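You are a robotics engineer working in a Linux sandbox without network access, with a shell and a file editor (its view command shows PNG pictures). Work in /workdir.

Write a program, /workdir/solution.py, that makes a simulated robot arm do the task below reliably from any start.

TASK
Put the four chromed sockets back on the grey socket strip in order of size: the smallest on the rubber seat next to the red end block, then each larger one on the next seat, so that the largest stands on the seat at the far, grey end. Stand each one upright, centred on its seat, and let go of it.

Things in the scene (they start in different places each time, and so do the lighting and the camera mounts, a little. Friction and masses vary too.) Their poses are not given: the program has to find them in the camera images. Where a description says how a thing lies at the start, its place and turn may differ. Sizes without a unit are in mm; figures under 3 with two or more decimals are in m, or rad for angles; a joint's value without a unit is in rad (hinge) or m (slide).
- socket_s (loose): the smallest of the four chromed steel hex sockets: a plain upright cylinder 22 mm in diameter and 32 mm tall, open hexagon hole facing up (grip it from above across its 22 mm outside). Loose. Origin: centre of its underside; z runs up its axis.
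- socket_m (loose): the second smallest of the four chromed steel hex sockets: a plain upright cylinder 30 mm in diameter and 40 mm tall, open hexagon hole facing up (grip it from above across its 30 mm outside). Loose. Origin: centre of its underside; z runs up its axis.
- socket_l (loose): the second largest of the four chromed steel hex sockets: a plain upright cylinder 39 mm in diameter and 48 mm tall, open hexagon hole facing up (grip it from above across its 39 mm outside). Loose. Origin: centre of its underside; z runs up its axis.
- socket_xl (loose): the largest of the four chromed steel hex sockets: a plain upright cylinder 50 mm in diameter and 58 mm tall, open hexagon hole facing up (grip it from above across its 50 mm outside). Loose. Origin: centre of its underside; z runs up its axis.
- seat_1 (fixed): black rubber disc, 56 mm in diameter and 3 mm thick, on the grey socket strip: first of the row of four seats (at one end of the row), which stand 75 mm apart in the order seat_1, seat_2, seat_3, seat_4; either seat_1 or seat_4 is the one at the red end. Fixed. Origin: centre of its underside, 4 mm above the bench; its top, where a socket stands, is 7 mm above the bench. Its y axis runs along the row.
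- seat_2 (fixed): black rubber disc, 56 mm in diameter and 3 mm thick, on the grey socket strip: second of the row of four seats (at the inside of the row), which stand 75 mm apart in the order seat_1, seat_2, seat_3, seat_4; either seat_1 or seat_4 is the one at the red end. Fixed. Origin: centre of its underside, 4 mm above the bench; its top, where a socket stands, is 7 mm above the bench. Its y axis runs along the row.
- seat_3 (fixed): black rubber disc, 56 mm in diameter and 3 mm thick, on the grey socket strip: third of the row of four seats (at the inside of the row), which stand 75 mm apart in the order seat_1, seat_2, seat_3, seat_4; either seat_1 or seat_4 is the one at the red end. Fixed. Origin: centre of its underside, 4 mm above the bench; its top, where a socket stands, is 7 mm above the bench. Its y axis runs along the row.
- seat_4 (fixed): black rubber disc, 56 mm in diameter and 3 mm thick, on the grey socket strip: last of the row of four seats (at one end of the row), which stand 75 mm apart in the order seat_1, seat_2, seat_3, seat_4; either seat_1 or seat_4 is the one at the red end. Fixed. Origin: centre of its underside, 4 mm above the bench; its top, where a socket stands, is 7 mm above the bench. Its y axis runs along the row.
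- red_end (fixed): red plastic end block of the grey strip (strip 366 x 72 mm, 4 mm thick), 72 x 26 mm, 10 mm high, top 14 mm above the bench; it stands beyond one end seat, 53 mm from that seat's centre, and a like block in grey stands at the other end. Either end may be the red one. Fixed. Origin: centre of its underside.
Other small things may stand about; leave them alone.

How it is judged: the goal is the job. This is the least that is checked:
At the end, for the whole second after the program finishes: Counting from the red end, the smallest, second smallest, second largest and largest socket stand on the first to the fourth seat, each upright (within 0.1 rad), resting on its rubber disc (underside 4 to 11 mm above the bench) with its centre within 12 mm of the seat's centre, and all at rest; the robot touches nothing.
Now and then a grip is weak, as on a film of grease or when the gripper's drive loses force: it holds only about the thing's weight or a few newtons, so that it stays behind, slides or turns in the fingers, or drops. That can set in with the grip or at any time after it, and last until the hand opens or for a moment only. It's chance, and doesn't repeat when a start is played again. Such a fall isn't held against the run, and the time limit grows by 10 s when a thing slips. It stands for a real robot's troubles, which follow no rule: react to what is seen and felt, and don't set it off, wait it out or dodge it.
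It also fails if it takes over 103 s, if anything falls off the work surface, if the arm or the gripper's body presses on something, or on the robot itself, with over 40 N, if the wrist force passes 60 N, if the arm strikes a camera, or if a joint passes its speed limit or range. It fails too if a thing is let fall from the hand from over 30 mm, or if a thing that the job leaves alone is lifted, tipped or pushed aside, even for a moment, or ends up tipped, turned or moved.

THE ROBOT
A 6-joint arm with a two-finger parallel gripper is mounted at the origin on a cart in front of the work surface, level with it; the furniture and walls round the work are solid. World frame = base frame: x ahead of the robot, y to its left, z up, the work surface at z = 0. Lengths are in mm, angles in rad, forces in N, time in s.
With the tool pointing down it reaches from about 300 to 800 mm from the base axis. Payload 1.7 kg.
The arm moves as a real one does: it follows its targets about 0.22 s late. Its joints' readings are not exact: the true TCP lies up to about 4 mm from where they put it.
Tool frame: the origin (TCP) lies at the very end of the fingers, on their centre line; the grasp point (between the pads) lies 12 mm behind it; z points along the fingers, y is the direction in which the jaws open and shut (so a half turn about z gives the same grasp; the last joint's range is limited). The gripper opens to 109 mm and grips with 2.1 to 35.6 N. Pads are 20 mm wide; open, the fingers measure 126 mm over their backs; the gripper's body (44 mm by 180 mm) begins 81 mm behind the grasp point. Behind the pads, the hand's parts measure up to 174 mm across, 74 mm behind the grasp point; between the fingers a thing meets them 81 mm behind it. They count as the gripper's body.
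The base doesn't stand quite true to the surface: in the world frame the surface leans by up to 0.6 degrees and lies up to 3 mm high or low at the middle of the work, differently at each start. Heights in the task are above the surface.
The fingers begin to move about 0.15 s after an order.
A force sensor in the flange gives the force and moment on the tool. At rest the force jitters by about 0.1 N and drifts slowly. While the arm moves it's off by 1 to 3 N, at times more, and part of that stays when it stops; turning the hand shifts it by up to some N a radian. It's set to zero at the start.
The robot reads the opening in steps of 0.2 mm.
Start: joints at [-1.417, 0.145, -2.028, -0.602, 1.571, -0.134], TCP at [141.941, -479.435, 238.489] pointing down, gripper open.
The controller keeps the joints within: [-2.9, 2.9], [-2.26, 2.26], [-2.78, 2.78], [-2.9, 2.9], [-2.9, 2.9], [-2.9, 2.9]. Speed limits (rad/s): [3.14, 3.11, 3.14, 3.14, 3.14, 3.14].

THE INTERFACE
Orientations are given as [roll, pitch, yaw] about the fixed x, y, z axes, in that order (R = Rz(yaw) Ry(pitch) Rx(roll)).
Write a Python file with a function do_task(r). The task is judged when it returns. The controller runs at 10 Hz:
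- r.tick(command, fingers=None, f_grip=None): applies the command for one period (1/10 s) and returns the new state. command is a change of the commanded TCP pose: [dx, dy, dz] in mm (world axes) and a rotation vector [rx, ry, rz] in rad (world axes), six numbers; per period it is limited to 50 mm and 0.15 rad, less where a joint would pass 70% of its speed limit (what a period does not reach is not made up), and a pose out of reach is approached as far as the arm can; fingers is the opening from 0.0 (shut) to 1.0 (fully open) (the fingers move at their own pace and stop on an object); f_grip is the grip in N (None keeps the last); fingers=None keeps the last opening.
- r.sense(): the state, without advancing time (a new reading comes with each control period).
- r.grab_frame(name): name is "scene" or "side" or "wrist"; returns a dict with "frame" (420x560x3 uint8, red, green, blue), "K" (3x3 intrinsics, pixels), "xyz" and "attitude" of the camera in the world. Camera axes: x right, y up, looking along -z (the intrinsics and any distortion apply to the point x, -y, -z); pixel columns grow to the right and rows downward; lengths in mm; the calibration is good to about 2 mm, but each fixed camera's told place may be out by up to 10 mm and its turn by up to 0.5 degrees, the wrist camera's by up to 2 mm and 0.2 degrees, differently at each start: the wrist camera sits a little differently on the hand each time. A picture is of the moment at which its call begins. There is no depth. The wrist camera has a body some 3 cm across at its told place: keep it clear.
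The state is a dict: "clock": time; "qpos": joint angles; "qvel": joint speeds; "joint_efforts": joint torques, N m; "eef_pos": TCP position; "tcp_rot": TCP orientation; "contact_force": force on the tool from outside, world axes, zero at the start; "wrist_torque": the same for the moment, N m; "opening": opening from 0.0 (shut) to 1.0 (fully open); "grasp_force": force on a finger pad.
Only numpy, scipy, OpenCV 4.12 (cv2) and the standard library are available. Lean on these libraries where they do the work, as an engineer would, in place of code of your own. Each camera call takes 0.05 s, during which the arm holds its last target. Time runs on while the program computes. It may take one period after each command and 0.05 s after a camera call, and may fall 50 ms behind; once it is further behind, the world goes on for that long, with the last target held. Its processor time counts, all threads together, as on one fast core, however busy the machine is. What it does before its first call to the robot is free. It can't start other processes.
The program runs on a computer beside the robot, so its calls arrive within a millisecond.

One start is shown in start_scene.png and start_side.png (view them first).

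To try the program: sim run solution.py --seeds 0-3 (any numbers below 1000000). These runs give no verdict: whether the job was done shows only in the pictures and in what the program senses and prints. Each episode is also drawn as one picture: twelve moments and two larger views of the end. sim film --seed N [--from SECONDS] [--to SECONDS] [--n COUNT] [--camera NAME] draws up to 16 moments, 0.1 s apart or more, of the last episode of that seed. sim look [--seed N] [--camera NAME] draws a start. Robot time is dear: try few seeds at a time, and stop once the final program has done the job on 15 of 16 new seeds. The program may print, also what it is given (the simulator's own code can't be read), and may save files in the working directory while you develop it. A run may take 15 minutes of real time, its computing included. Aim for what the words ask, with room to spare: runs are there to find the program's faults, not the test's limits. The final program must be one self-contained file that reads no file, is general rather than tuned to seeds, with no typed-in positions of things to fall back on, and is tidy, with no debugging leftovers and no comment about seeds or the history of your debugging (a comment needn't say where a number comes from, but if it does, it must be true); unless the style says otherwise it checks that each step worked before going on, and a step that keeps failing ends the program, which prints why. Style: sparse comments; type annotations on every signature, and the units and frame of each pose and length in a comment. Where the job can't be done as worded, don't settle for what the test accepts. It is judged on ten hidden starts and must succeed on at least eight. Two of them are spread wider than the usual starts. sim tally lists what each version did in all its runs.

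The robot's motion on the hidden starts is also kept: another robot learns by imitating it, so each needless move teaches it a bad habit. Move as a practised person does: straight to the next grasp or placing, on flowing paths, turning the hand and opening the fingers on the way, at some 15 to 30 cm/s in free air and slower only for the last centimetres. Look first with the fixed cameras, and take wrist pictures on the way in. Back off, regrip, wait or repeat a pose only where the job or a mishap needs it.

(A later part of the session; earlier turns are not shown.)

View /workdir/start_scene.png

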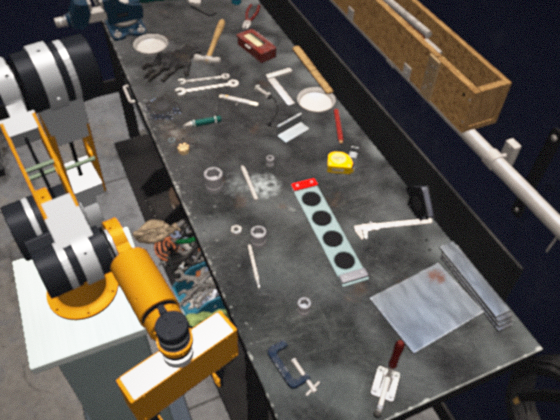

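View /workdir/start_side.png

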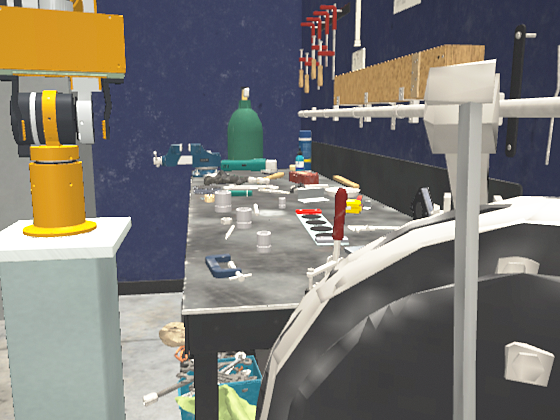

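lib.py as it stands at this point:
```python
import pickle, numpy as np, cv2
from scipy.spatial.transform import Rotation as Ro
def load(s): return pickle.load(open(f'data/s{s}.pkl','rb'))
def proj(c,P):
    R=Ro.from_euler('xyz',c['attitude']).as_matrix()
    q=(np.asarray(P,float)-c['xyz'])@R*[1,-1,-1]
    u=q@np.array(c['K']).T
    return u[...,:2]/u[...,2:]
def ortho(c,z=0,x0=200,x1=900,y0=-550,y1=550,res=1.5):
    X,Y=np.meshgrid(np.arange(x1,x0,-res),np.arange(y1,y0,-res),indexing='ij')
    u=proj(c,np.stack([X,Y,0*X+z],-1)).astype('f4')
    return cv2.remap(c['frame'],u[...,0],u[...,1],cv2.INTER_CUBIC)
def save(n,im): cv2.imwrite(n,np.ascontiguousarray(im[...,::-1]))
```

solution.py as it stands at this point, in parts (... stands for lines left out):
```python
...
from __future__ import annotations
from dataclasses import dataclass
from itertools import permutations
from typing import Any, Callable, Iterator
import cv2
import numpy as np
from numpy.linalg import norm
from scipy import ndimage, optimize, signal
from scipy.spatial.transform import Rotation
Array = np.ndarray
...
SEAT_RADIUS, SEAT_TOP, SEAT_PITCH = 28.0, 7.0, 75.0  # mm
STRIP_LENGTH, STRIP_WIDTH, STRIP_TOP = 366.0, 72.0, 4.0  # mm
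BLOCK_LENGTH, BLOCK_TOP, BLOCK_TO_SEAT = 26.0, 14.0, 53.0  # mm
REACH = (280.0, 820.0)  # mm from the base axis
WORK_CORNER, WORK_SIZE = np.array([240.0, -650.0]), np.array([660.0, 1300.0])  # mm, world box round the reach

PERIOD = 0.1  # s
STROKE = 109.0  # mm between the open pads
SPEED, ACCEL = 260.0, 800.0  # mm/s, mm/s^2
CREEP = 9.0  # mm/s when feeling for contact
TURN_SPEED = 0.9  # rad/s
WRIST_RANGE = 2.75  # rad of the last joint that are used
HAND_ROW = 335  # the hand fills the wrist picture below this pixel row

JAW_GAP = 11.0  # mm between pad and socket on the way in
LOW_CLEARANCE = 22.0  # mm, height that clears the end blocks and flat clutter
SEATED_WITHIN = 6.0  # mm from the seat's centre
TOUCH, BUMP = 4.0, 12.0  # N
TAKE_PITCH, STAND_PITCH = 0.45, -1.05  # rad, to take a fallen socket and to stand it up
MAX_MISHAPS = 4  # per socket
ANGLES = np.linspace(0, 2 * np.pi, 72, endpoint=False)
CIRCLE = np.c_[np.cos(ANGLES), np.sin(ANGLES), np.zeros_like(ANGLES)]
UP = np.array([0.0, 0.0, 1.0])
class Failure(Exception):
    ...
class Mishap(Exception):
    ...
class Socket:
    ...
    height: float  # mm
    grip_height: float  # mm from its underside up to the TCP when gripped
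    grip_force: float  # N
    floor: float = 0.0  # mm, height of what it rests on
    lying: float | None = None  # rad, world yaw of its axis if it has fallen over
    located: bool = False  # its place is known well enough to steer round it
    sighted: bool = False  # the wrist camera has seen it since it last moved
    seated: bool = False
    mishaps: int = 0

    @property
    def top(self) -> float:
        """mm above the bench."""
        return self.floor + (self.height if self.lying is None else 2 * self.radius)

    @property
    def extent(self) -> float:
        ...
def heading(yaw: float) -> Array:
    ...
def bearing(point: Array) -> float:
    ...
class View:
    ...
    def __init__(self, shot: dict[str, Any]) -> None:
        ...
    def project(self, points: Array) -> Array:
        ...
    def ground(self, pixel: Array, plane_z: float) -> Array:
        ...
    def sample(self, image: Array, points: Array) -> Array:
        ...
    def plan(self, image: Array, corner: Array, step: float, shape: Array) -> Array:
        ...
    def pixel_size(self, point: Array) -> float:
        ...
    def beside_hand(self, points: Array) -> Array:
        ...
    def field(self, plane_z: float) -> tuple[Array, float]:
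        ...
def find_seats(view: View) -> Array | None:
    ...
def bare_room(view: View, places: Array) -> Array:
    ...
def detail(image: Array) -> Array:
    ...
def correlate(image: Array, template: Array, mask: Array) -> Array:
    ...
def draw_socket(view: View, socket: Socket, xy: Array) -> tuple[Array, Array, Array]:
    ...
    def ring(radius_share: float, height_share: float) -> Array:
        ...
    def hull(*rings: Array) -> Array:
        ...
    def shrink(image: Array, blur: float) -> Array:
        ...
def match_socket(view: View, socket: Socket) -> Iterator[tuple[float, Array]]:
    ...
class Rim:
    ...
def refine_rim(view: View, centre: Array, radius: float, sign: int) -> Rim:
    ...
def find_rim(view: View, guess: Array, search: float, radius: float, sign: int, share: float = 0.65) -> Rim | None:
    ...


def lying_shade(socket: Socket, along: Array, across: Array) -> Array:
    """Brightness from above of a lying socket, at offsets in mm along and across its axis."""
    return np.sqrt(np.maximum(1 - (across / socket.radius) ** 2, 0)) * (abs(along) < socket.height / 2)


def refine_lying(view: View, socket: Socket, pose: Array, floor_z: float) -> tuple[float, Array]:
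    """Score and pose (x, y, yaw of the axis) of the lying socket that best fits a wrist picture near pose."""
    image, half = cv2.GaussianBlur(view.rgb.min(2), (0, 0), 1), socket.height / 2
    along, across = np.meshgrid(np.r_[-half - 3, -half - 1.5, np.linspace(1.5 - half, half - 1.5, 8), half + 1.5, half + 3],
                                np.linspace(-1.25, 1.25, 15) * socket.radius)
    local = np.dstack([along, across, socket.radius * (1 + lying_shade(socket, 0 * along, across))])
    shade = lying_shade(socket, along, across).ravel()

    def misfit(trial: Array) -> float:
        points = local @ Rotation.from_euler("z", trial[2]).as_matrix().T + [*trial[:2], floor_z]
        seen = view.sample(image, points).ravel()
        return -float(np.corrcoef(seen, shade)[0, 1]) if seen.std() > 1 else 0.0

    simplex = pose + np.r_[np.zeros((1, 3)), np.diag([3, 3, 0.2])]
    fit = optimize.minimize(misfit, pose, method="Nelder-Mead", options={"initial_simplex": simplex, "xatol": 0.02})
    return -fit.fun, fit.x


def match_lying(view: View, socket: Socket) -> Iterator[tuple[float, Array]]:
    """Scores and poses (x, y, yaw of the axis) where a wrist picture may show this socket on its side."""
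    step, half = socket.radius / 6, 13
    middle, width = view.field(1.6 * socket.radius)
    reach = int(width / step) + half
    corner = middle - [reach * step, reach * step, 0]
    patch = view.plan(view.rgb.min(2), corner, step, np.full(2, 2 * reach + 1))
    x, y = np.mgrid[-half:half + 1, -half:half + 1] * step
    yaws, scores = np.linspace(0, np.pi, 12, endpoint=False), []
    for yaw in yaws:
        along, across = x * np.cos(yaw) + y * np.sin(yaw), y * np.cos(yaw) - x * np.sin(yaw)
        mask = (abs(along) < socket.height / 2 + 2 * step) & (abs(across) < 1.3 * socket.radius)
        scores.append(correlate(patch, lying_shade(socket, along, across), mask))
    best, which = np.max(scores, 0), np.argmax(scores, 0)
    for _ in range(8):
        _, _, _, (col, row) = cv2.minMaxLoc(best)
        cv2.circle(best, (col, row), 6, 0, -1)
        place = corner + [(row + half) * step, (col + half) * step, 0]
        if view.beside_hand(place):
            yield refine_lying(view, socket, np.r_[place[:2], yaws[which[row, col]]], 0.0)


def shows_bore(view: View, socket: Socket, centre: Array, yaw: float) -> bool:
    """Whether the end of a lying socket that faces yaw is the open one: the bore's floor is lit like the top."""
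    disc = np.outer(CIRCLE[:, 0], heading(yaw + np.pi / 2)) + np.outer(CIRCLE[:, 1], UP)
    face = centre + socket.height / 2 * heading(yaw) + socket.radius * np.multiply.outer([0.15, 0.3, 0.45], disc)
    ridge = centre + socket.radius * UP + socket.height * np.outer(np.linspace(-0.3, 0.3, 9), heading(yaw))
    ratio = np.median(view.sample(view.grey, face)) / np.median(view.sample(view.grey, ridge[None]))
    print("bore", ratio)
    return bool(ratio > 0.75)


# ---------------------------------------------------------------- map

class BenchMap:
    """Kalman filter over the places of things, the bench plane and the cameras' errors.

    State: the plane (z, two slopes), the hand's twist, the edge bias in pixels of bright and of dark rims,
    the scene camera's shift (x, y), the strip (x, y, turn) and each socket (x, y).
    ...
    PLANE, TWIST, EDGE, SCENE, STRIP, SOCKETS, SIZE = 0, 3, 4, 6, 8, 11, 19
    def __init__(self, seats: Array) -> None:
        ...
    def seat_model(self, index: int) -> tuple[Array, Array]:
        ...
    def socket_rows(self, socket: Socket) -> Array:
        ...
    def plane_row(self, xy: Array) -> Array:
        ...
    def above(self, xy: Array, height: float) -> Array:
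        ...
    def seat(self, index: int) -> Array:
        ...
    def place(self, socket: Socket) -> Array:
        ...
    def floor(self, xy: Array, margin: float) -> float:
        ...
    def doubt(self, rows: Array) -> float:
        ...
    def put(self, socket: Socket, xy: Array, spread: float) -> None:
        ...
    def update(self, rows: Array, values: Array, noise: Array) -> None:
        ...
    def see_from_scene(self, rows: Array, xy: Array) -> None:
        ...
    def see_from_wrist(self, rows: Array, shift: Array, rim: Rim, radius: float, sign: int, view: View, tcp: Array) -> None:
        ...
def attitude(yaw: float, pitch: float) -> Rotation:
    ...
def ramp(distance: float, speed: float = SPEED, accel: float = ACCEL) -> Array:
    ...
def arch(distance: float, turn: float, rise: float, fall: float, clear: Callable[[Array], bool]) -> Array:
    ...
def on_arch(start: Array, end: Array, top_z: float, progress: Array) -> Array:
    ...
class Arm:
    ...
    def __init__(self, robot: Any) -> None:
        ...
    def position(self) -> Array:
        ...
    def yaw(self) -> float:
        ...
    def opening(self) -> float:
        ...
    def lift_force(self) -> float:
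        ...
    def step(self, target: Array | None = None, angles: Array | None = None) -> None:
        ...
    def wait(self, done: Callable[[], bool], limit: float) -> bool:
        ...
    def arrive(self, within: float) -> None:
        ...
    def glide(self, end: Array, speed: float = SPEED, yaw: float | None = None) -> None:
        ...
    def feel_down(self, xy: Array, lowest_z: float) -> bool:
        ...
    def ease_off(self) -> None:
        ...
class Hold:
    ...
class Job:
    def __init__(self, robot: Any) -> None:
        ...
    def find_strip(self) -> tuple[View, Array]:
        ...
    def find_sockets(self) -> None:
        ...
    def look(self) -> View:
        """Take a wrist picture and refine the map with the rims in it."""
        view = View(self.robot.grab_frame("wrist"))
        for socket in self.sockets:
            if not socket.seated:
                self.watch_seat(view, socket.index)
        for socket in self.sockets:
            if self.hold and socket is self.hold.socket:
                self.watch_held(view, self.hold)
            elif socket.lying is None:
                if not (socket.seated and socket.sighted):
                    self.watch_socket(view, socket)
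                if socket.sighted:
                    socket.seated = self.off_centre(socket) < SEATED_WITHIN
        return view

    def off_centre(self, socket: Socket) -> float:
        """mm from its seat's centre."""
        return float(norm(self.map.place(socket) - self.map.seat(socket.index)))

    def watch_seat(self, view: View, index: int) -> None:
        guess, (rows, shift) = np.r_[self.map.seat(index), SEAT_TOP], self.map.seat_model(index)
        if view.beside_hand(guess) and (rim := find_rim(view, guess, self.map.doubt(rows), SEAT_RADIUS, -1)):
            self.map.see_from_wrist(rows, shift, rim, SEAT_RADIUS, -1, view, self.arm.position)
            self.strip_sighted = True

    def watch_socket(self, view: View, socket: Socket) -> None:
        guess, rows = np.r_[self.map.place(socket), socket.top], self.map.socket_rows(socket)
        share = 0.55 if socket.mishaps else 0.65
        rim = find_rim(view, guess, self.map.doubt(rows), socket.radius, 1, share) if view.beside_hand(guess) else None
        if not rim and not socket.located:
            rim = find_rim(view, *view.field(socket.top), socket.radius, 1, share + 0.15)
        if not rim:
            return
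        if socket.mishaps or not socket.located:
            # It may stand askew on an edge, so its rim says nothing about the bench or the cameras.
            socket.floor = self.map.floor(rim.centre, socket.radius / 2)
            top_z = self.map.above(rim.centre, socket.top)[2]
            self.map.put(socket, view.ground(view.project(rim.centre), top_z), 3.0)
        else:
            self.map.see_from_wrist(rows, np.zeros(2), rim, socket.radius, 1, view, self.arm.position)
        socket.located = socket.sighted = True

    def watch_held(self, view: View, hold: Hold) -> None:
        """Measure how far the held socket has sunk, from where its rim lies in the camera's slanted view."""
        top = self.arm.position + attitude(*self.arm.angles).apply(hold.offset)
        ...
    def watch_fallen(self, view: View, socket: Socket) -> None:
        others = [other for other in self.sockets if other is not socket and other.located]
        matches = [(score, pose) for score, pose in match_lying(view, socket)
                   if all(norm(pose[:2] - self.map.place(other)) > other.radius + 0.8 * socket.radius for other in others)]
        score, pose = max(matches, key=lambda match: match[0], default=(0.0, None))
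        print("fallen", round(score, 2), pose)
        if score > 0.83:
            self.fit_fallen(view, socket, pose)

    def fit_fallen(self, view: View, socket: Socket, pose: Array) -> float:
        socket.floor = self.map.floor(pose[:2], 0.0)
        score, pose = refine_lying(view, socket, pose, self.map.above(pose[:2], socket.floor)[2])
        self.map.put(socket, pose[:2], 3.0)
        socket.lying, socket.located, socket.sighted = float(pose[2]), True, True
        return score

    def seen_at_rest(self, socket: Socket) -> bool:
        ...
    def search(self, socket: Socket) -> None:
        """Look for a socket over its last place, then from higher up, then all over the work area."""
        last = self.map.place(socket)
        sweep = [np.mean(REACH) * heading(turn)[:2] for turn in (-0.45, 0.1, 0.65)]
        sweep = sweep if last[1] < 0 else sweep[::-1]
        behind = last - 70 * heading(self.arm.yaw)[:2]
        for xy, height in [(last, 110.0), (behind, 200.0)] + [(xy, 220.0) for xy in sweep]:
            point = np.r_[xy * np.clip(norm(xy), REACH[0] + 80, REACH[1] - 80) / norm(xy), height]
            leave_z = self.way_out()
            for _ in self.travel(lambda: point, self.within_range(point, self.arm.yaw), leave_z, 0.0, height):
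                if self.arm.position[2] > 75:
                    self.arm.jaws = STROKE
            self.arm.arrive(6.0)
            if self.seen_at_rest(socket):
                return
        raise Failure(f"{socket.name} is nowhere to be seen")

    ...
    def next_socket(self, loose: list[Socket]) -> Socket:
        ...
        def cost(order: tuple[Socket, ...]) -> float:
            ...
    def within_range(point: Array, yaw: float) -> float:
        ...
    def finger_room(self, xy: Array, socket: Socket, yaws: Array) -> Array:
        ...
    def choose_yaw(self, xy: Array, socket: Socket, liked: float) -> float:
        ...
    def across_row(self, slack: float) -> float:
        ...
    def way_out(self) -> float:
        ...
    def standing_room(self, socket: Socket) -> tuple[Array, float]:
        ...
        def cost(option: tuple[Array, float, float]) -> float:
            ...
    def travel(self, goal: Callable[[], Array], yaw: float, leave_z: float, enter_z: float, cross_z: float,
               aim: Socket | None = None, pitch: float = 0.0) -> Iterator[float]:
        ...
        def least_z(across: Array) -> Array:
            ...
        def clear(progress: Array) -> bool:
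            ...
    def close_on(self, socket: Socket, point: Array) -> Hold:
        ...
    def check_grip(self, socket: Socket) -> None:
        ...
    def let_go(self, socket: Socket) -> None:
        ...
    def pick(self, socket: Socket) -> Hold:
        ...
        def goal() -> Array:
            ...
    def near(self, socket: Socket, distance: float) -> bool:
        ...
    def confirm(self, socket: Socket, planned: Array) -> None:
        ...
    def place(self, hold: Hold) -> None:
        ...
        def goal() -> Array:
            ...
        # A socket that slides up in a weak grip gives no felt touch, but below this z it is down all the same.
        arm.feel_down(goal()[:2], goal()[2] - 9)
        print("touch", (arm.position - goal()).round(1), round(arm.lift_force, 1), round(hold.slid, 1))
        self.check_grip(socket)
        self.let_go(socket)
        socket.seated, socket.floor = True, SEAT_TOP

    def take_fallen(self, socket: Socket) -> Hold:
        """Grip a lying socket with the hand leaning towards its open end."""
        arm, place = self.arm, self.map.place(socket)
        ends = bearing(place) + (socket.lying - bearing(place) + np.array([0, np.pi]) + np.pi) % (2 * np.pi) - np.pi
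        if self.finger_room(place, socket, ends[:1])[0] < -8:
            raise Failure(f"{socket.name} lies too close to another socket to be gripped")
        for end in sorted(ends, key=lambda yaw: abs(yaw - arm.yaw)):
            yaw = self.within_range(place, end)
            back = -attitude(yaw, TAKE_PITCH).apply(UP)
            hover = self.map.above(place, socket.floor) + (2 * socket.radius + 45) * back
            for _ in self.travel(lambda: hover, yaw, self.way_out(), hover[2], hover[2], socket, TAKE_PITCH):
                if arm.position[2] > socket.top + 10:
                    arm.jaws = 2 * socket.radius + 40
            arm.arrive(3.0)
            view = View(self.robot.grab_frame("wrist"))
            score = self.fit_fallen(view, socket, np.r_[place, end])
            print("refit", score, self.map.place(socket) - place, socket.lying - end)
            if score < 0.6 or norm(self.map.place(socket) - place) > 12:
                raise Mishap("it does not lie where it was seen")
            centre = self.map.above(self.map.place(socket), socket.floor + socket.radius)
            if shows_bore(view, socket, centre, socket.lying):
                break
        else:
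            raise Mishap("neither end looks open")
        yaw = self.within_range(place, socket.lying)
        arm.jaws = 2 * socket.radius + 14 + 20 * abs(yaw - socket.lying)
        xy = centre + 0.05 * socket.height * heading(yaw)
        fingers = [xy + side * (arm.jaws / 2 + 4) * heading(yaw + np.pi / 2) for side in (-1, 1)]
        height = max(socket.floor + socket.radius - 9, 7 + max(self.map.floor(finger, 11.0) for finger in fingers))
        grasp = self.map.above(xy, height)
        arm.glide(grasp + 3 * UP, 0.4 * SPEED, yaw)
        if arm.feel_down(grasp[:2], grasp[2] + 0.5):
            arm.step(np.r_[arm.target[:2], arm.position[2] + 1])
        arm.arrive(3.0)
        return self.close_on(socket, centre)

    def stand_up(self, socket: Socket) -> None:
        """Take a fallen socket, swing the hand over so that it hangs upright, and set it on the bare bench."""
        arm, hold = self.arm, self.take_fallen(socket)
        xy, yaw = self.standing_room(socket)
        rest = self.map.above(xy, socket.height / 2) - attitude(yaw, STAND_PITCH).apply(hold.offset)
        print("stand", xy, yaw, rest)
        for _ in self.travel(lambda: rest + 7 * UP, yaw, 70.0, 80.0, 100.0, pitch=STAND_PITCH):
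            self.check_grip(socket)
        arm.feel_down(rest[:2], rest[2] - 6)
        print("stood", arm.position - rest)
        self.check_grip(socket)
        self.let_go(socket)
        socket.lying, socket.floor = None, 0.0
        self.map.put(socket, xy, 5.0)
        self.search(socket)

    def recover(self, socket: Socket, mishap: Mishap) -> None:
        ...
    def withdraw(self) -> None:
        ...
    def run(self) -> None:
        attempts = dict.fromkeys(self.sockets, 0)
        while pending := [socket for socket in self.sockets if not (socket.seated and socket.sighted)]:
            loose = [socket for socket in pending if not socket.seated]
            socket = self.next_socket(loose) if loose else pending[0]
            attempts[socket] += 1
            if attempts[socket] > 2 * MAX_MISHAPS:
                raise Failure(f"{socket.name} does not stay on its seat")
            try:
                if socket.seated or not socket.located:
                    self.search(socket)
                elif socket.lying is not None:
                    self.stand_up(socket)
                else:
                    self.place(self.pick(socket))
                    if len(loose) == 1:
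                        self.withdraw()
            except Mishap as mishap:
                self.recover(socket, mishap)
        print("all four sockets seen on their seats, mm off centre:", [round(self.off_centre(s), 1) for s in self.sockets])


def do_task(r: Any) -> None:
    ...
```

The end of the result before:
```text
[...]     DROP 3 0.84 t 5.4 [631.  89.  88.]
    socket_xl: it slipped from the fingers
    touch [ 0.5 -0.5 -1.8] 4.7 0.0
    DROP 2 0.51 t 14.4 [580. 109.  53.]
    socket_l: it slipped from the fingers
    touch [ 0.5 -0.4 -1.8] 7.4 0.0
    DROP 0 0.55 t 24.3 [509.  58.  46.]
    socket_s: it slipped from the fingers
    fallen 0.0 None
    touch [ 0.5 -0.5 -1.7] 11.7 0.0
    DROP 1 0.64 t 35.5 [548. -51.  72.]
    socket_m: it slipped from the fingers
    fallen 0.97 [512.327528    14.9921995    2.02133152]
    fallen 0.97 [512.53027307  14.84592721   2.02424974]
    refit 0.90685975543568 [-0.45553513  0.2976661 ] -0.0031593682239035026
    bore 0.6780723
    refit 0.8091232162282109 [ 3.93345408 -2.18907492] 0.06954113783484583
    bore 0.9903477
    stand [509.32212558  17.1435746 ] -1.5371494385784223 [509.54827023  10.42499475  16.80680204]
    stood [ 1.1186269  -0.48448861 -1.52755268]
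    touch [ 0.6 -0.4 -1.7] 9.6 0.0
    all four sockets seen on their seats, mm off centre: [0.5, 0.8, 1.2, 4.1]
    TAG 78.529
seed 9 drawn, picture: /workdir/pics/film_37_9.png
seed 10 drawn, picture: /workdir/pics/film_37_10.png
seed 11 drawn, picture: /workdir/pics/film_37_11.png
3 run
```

```bash
cd /workdir; python3 - <<'E'
from lib import *
ims=[]
for sd in (9,11):
    log,pics=pickle.load(open(f'data/run{sd}.pkl','rb'))
    for n,i,d in pics:
        if n=='wrist' and abs(log[i-1][2]['tcp_rot'][1])>.3: ims.append(cv2.resize(d['frame'][120:330,140:420],None,fx=2,fy=2,interpolation=cv2.INTER_CUBIC))
    Q=np.array([s['qpos'] for c,f,s in log]); print(Q.min(0),Q.max(0))
log,pics=pickle.load(open(f'data/run10.pkl','rb'))
w=[d['frame'] for n,i,d in pics if n=='wrist' and log[i-1][2]['clock']>20.3]
ims+=w[:4]
save('o0.png',np.vstack([np.hstack(ims[i:i+3]) for i in (0,3,6)]))
E
sim film --seed 11 --from 41 --to 55 --n 16 --camera side
```

View /workdir/o0.png

```text
[-1.41700454  0.05522856 -2.31515524 -2.15822214  1.24508354 -2.836446  ] [ 0.43280086  1.16877127 -1.15570898 -0.06745574  2.49990492  1.84095399]
[-1.41700034  0.07260936 -2.43490319 -2.41466008  0.56023336 -2.06199025] [ 0.36790425  1.05387161 -1.54675812 -0.30955138  1.89552396  2.0551663 ]
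picture: /workdir/pics/part_0_11.png
```

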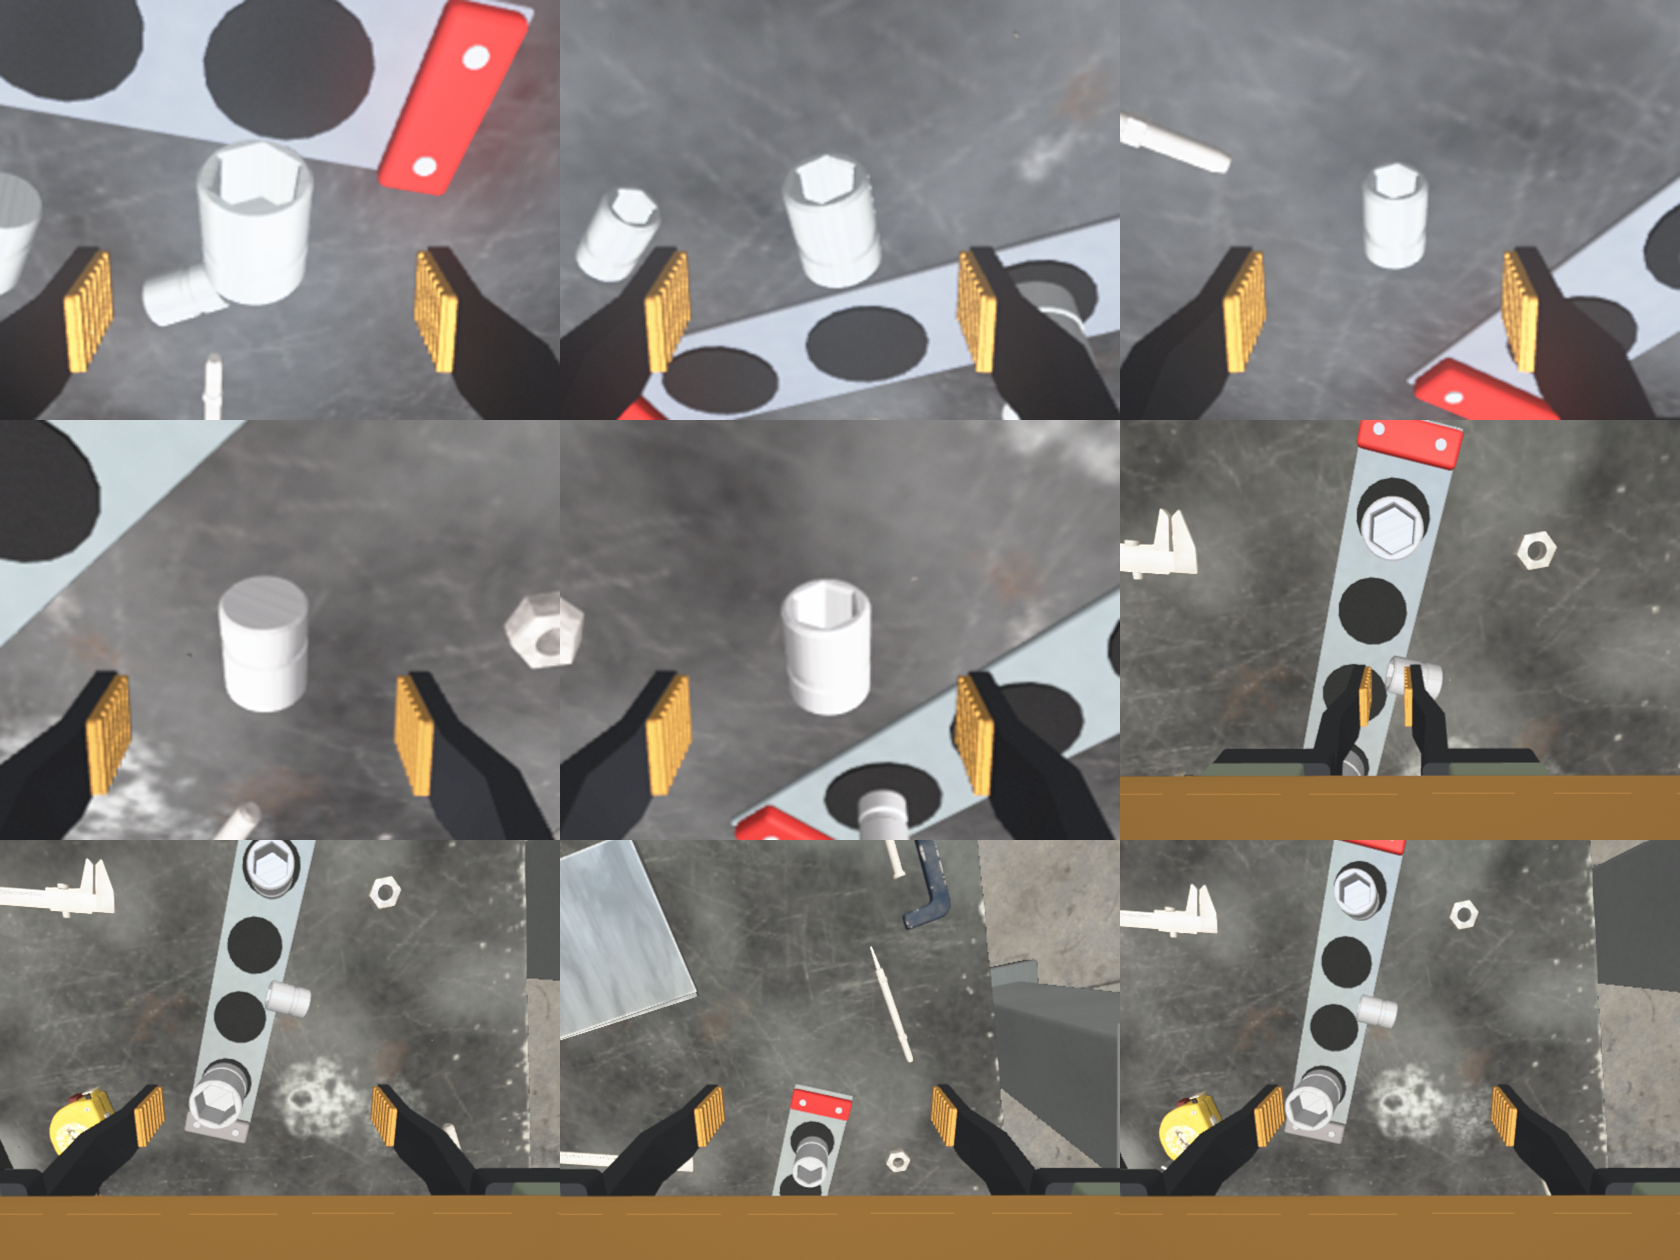

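View /workdir/pics/part_0_11.png

```bash
cd /workdir; mkdir -p keep; for s in 9 10 11; do cp data/run$s.pkl keep/d$s.pkl; done; cat > lie2.py <<'E'
from solution import *
import pickle
from multiprocessing import Pool
SS=[Socket(0, "socket_s", 11.0, 32.0, 17.0, 12.0), Socket(1, "socket_m", 15.0, 40.0, 19.0, 12.0),Socket(2, "socket_l", 19.5, 48.0, 24.0, 14.0), Socket(3, "socket_xl", 25.0, 58.0, 32.0, 17.0)]
def feats(view,socket,pose):
    image, half = cv2.GaussianBlur(view.rgb.min(2), (0, 0), .7), socket.height / 2
    along, across = np.meshgrid(np.linspace(2.5 - half, half - 2.5, 10),np.linspace(-.9, .9, 11) * socket.radius)
    sh=lying_shade(socket, 0 * along, across)
    local = np.dstack([along, across, socket.radius * (1 + sh)])
    seen=view.sample(image,local @ Rotation.from_euler("z", pose[2]).as_matrix().T + [*pose[:2], 0])
    return np.corrcoef(seen.ravel(),sh.ravel())[0,1], seen[2:-2].std(1).mean()/seen.mean(), seen[5].mean()
def one(a):
    sd,t,d=a; v=View(d); o=[]
    ups=[r.centre[:2] for s in SS if (r:=find_rim(v,*v.field(s.height),s.radius,1,.5))]
    for s in SS:
        seen=[]
        for sc,p in match_lying(v,s):
            if sc>.66 and all(norm(p[:2]-u)>28 for u in ups+seen):
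                seen.append(p[:2]); u=v.project(np.r_[p[:2],s.radius]).astype(int)
                o.append((sc,*feats(v,s,p),s.index,np.pad(d['frame'],((50,50),(50,50),(0,0)))[max(u[1],0):max(u[1],0)+100,max(u[0],0):max(u[0],0)+100]))
    return o
J=[]
for sd in (9,10,11):
    log,pics=pickle.load(open(f'keep/d{sd}.pkl','rb'))
    J+=[(sd,0,d) for n,i,d in pics if n=='wrist' and log[i-1][2]['opening']>.9 and d['xyz'][2]>250]
for sd in (4,10): J+=[(sd,0,d) for d,s in pickle.load(open(f'data/w{sd}.pkl','rb'))[1][:14:2]]
o=sum(Pool(4).map(one,J),[]); o.sort(key=lambda a:-a[0]); print(len(J),len(o))
ims=[]
for a in o[:150]:
    im=np.zeros((125,120,3),'u1'); im[:a[-1].shape[0],:a[-1].shape[1]]=a[-1]
    cv2.putText(im,'%d %.2f %.2f'%(a[4],a[0],a[1]),(0,110),0,.42,(255,255,0)); cv2.putText(im,'%.3f %d'%a[2:4],(0,122),0,.42,(255,255,0)); ims.append(im)
while len(ims)%15: ims.append(ims[0]*0)
cv2.imwrite('o0.png',np.vstack([np.hstack(ims[i:i+15]) for i in range(0,len(ims),15)])[...,::-1])
E
python3 lie2.py
```

View /workdir/o0.png

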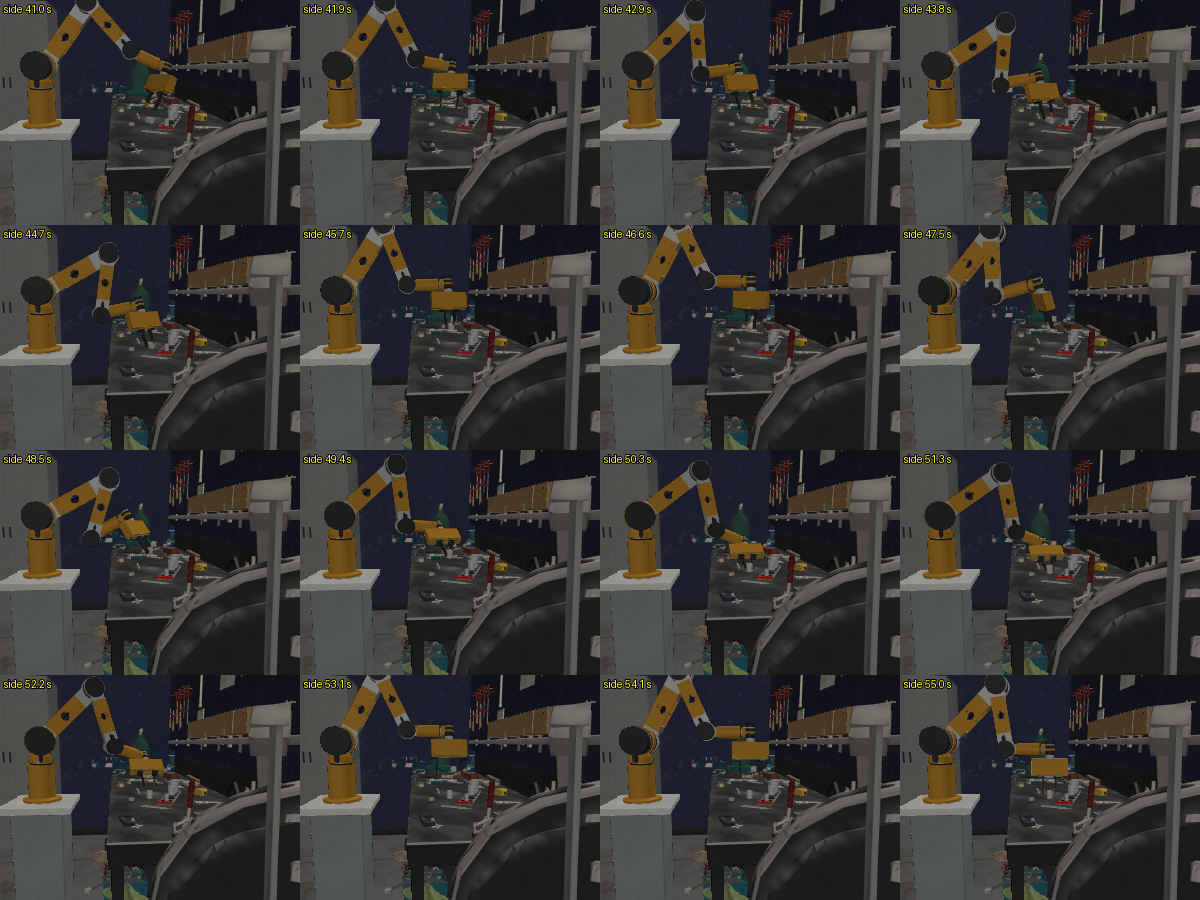

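```text
37 127
```

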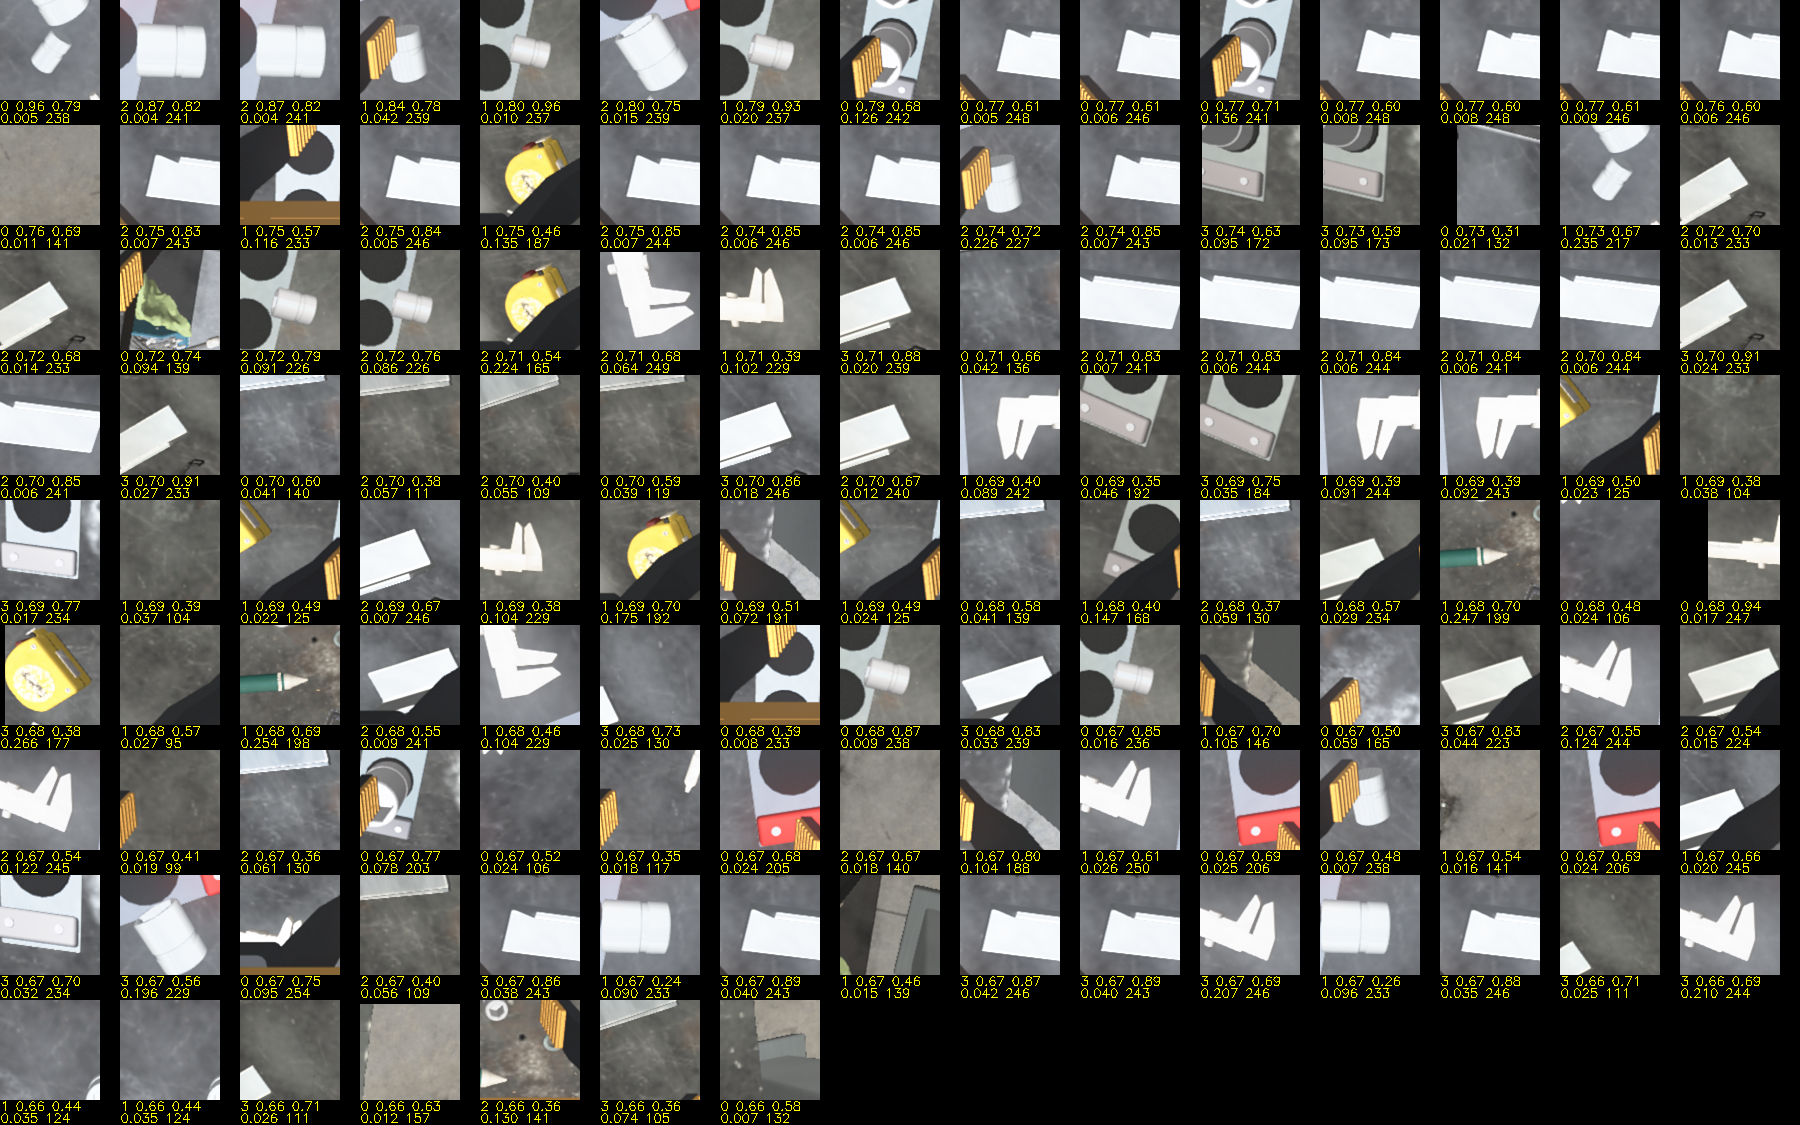

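```bash
cd /workdir; python3 - <<'E'
s=open('solution.py').read()
def rep(a,b):
    global s
    assert s.count(a)==1,(s.count(a),a); s=s.replace(a,b)
a=s.index('def refine_lying'); b=s.index('def match_lying')
s=s[:a]+'''def gleam(view: View) -> Array:
    """An image from 0 to 1 in which lit chrome stands out from the strip and from coloured things."""
    return cv2.GaussianBlur((view.rgb.min(2) / 255) ** 3, (0, 0), 1)


def refine_lying(view: View, image: Array, socket: Socket, pose: Array, floor_z: float) -> tuple[float, Array]:
    """Score and pose (x, y, yaw of the axis) of the lying socket that best fits a wrist picture's gleam near pose."""
    half, slant = socket.height / 2, (view.eye - [*pose[:2], floor_z]) @ heading(pose[2]) / view.eye[2]
    beyond = [side * (half + gap) for side in (-1, 1) for gap in (1.5, 3) if side * slant < 0.6]
    along, across = np.meshgrid(np.r_[np.linspace(1.5 - half, half - 1.5, 8), beyond], np.linspace(-1.25, 1.25, 15))
    local = np.dstack([along, socket.radius * across, socket.radius * (1 + np.sqrt(np.maximum(1 - across**2, 0)))])
    shade = lying_shade(socket, along, socket.radius * across)

    def surface(trial: Array) -> Array:
        return view.sample(image, local @ Rotation.from_euler("z", trial[2]).as_matrix().T + [*trial[:2], floor_z])

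    def misfit(trial: Array) -> float:
        seen = surface(trial)
        return -float(np.corrcoef(seen.ravel(), shade.ravel())[0, 1]) if seen.std() > 0.01 else 0.0

    simplex = pose + np.r_[np.zeros((1, 3)), np.diag([3, 3, 0.2])]
    fit = optimize.minimize(misfit, pose, method="Nelder-Mead", options={"initial_simplex": simplex, "xatol": 0.02})
    ridge = surface(fit.x)[5:-5, 1:7]
    even = ridge.mean() > 2.5 * np.median(image) and ridge.std() < 0.15 * ridge.mean()
    return (-fit.fun if even else 0.0), fit.x


'''+s[b:]
rep('''    step, half = socket.radius / 6, 13
''','''    image, step, half = gleam(view), socket.radius / 6, 13
''')
rep("view.plan(view.rgb.min(2), corner","view.plan(image, corner")
rep("yield refine_lying(view, socket,","yield refine_lying(view, image, socket,")
rep("refine_lying(view, socket, pose, self","refine_lying(view, gleam(view), socket, pose, self")
a=s.index('def shows_bore'); b=s.index('# ---------------------------------------------------------------- map')
s=s[:a]+'''def end_brightness(view: View, socket: Socket, centre: Array, yaw: float) -> float:
    """Brightness of the end of a lying socket that faces yaw, as a share of its top's: near 1 for the open bore."""
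    disc = np.outer(CIRCLE[:, 0], heading(yaw + np.pi / 2)) + np.outer(CIRCLE[:, 1], UP)
    face = centre + socket.height / 2 * heading(yaw) + socket.radius * np.multiply.outer([0.15, 0.3, 0.45], disc)
    ridge = centre + socket.radius * UP + socket.height * np.outer(np.linspace(-0.3, 0.3, 9), heading(yaw))
    return float(np.percentile(view.sample(view.grey, face), 65) / np.median(view.sample(view.grey, ridge[None])))


'''+s[b:]
a=s.index('    def take_fallen'); b=s.index('        yaw = self.within_range(place, socket.lying)')
s=s[:a]+'''    def face_end(self, socket: Socket, end: float) -> float:
        """Lean the hand over the end of a lying socket that faces the yaw end, and return that end's brightness."""
        arm, place = self.arm, self.map.place(socket)
        yaw = self.within_range(place, end)
        hover = self.map.above(place, socket.floor) - (2 * socket.radius + 45) * attitude(yaw, TAKE_PITCH).apply(UP)
        for _ in self.travel(lambda: hover, yaw, self.way_out(), hover[2], hover[2], socket, TAKE_PITCH):
            if arm.position[2] > socket.top + 10:
                arm.jaws = 2 * socket.radius + 40
        arm.arrive(3.0)
        view = View(self.robot.grab_frame("wrist"))
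        score = self.fit_fallen(view, socket, np.r_[place, end])
        print("refit", round(score, 2), (self.map.place(socket) - place).round(1), round(socket.lying - end, 2))
        if score < 0.6 or norm(self.map.place(socket) - place) > 12:
            raise Mishap("it does not lie where it was seen")
        return end_brightness(view, socket, self.axis_centre(socket), socket.lying)

    def axis_centre(self, socket: Socket) -> Array:
        """The world point in the middle of a lying socket."""
        return self.map.above(self.map.place(socket), socket.floor + socket.radius)

    def take_fallen(self, socket: Socket) -> Hold:
        """Grip a lying socket with the hand leaning towards its open end."""
        arm, place = self.arm, self.map.place(socket)
        ends = bearing(place) + (socket.lying - bearing(place) + np.array([0, np.pi]) + np.pi) % (2 * np.pi) - np.pi
        if self.finger_room(place, socket, ends)[0] < -8:
            raise Failure(f"{socket.name} lies too close to another socket to be gripped")
        near, far = sorted(ends, key=lambda yaw: abs(yaw - arm.yaw))
        brightness = self.face_end(socket, near)
        print("bore", brightness)
        if brightness < 0.93 and self.face_end(socket, far) < brightness:
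            self.face_end(socket, near)
        centre = self.axis_centre(socket)
'''+s[b:]
rep('''        for _ in self.travel(lambda: rest + 7 * UP, yaw, 70.0, 80.0, 100.0, pitch=STAND_PITCH):
            self.check_grip(socket)
''','''        # The turn comes before the lean: a hand that leans towards the base folds the arm onto itself.
        for goal, pitch in ((np.r_[rest[:2], 80.0], 0.0), (rest + 7 * UP, STAND_PITCH)):
            for _ in self.travel(lambda: goal, yaw, 55.0, 60.0, 80.0, pitch=pitch):
                self.check_grip(socket)
''')
rep('''        matches = [(score, pose) for score, pose in match_lying(view, socket)
                   if all(''','''        matches = [(score + 0.1 * (self.map.floor(pose, socket.radius) > 0), pose)  # the pale strip lowers the score
                   for score, pose in match_lying(view, socket)
                   if all(''')
rep('''            elif socket.lying is None:
                if not (socket.seated and socket.sighted):
                    self.watch_socket(view, socket)
                if socket.sighted:
                    socket.seated = self.off_centre(socket) < SEATED_WITHIN
''','''            elif socket.lying is None and (not socket.seated or (self.strip_sighted and not socket.sighted)):
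                self.watch_socket(view, socket)
''')
rep('''    def off_centre(self, socket: Socket) -> float:
        """mm from its seat's centre."""
        return float(norm(self.map.place(socket) - self.map.seat(socket.index)))

''','')
rep('''        socket.located = socket.sighted = True

    def watch_held''','''        socket.located = socket.sighted = True
        socket.off_centre = float(norm(self.map.place(socket) - self.map.seat(socket.index)))
        socket.seated = socket.off_centre < SEATED_WITHIN

    def watch_held''')
rep("    seated: bool = False\n","    seated: bool = False\n    off_centre: float = np.inf  # mm from its seat's centre when last seen\n")
rep("round(self.off_centre(s), 1)","round(s.off_centre, 1)")
rep("[(last, 110.0), (behind, 200.0)]","[(last, socket.height + 50), (behind, 200.0)]")
rep("if self.arm.position[2] > 75:","if self.arm.position[2] > 70:")
rep("TURN_SPEED = 0.9","TURN_SPEED = 0.8")
open('solution.py','w').write(s)
E
sed -i 's/if sc>.66 and/if sc>.55 and/; s/^    ups=.*/    ups=[]/' lie2.py; python3 lie2.py
```

View /workdir/o0.png

```text
37 255
```

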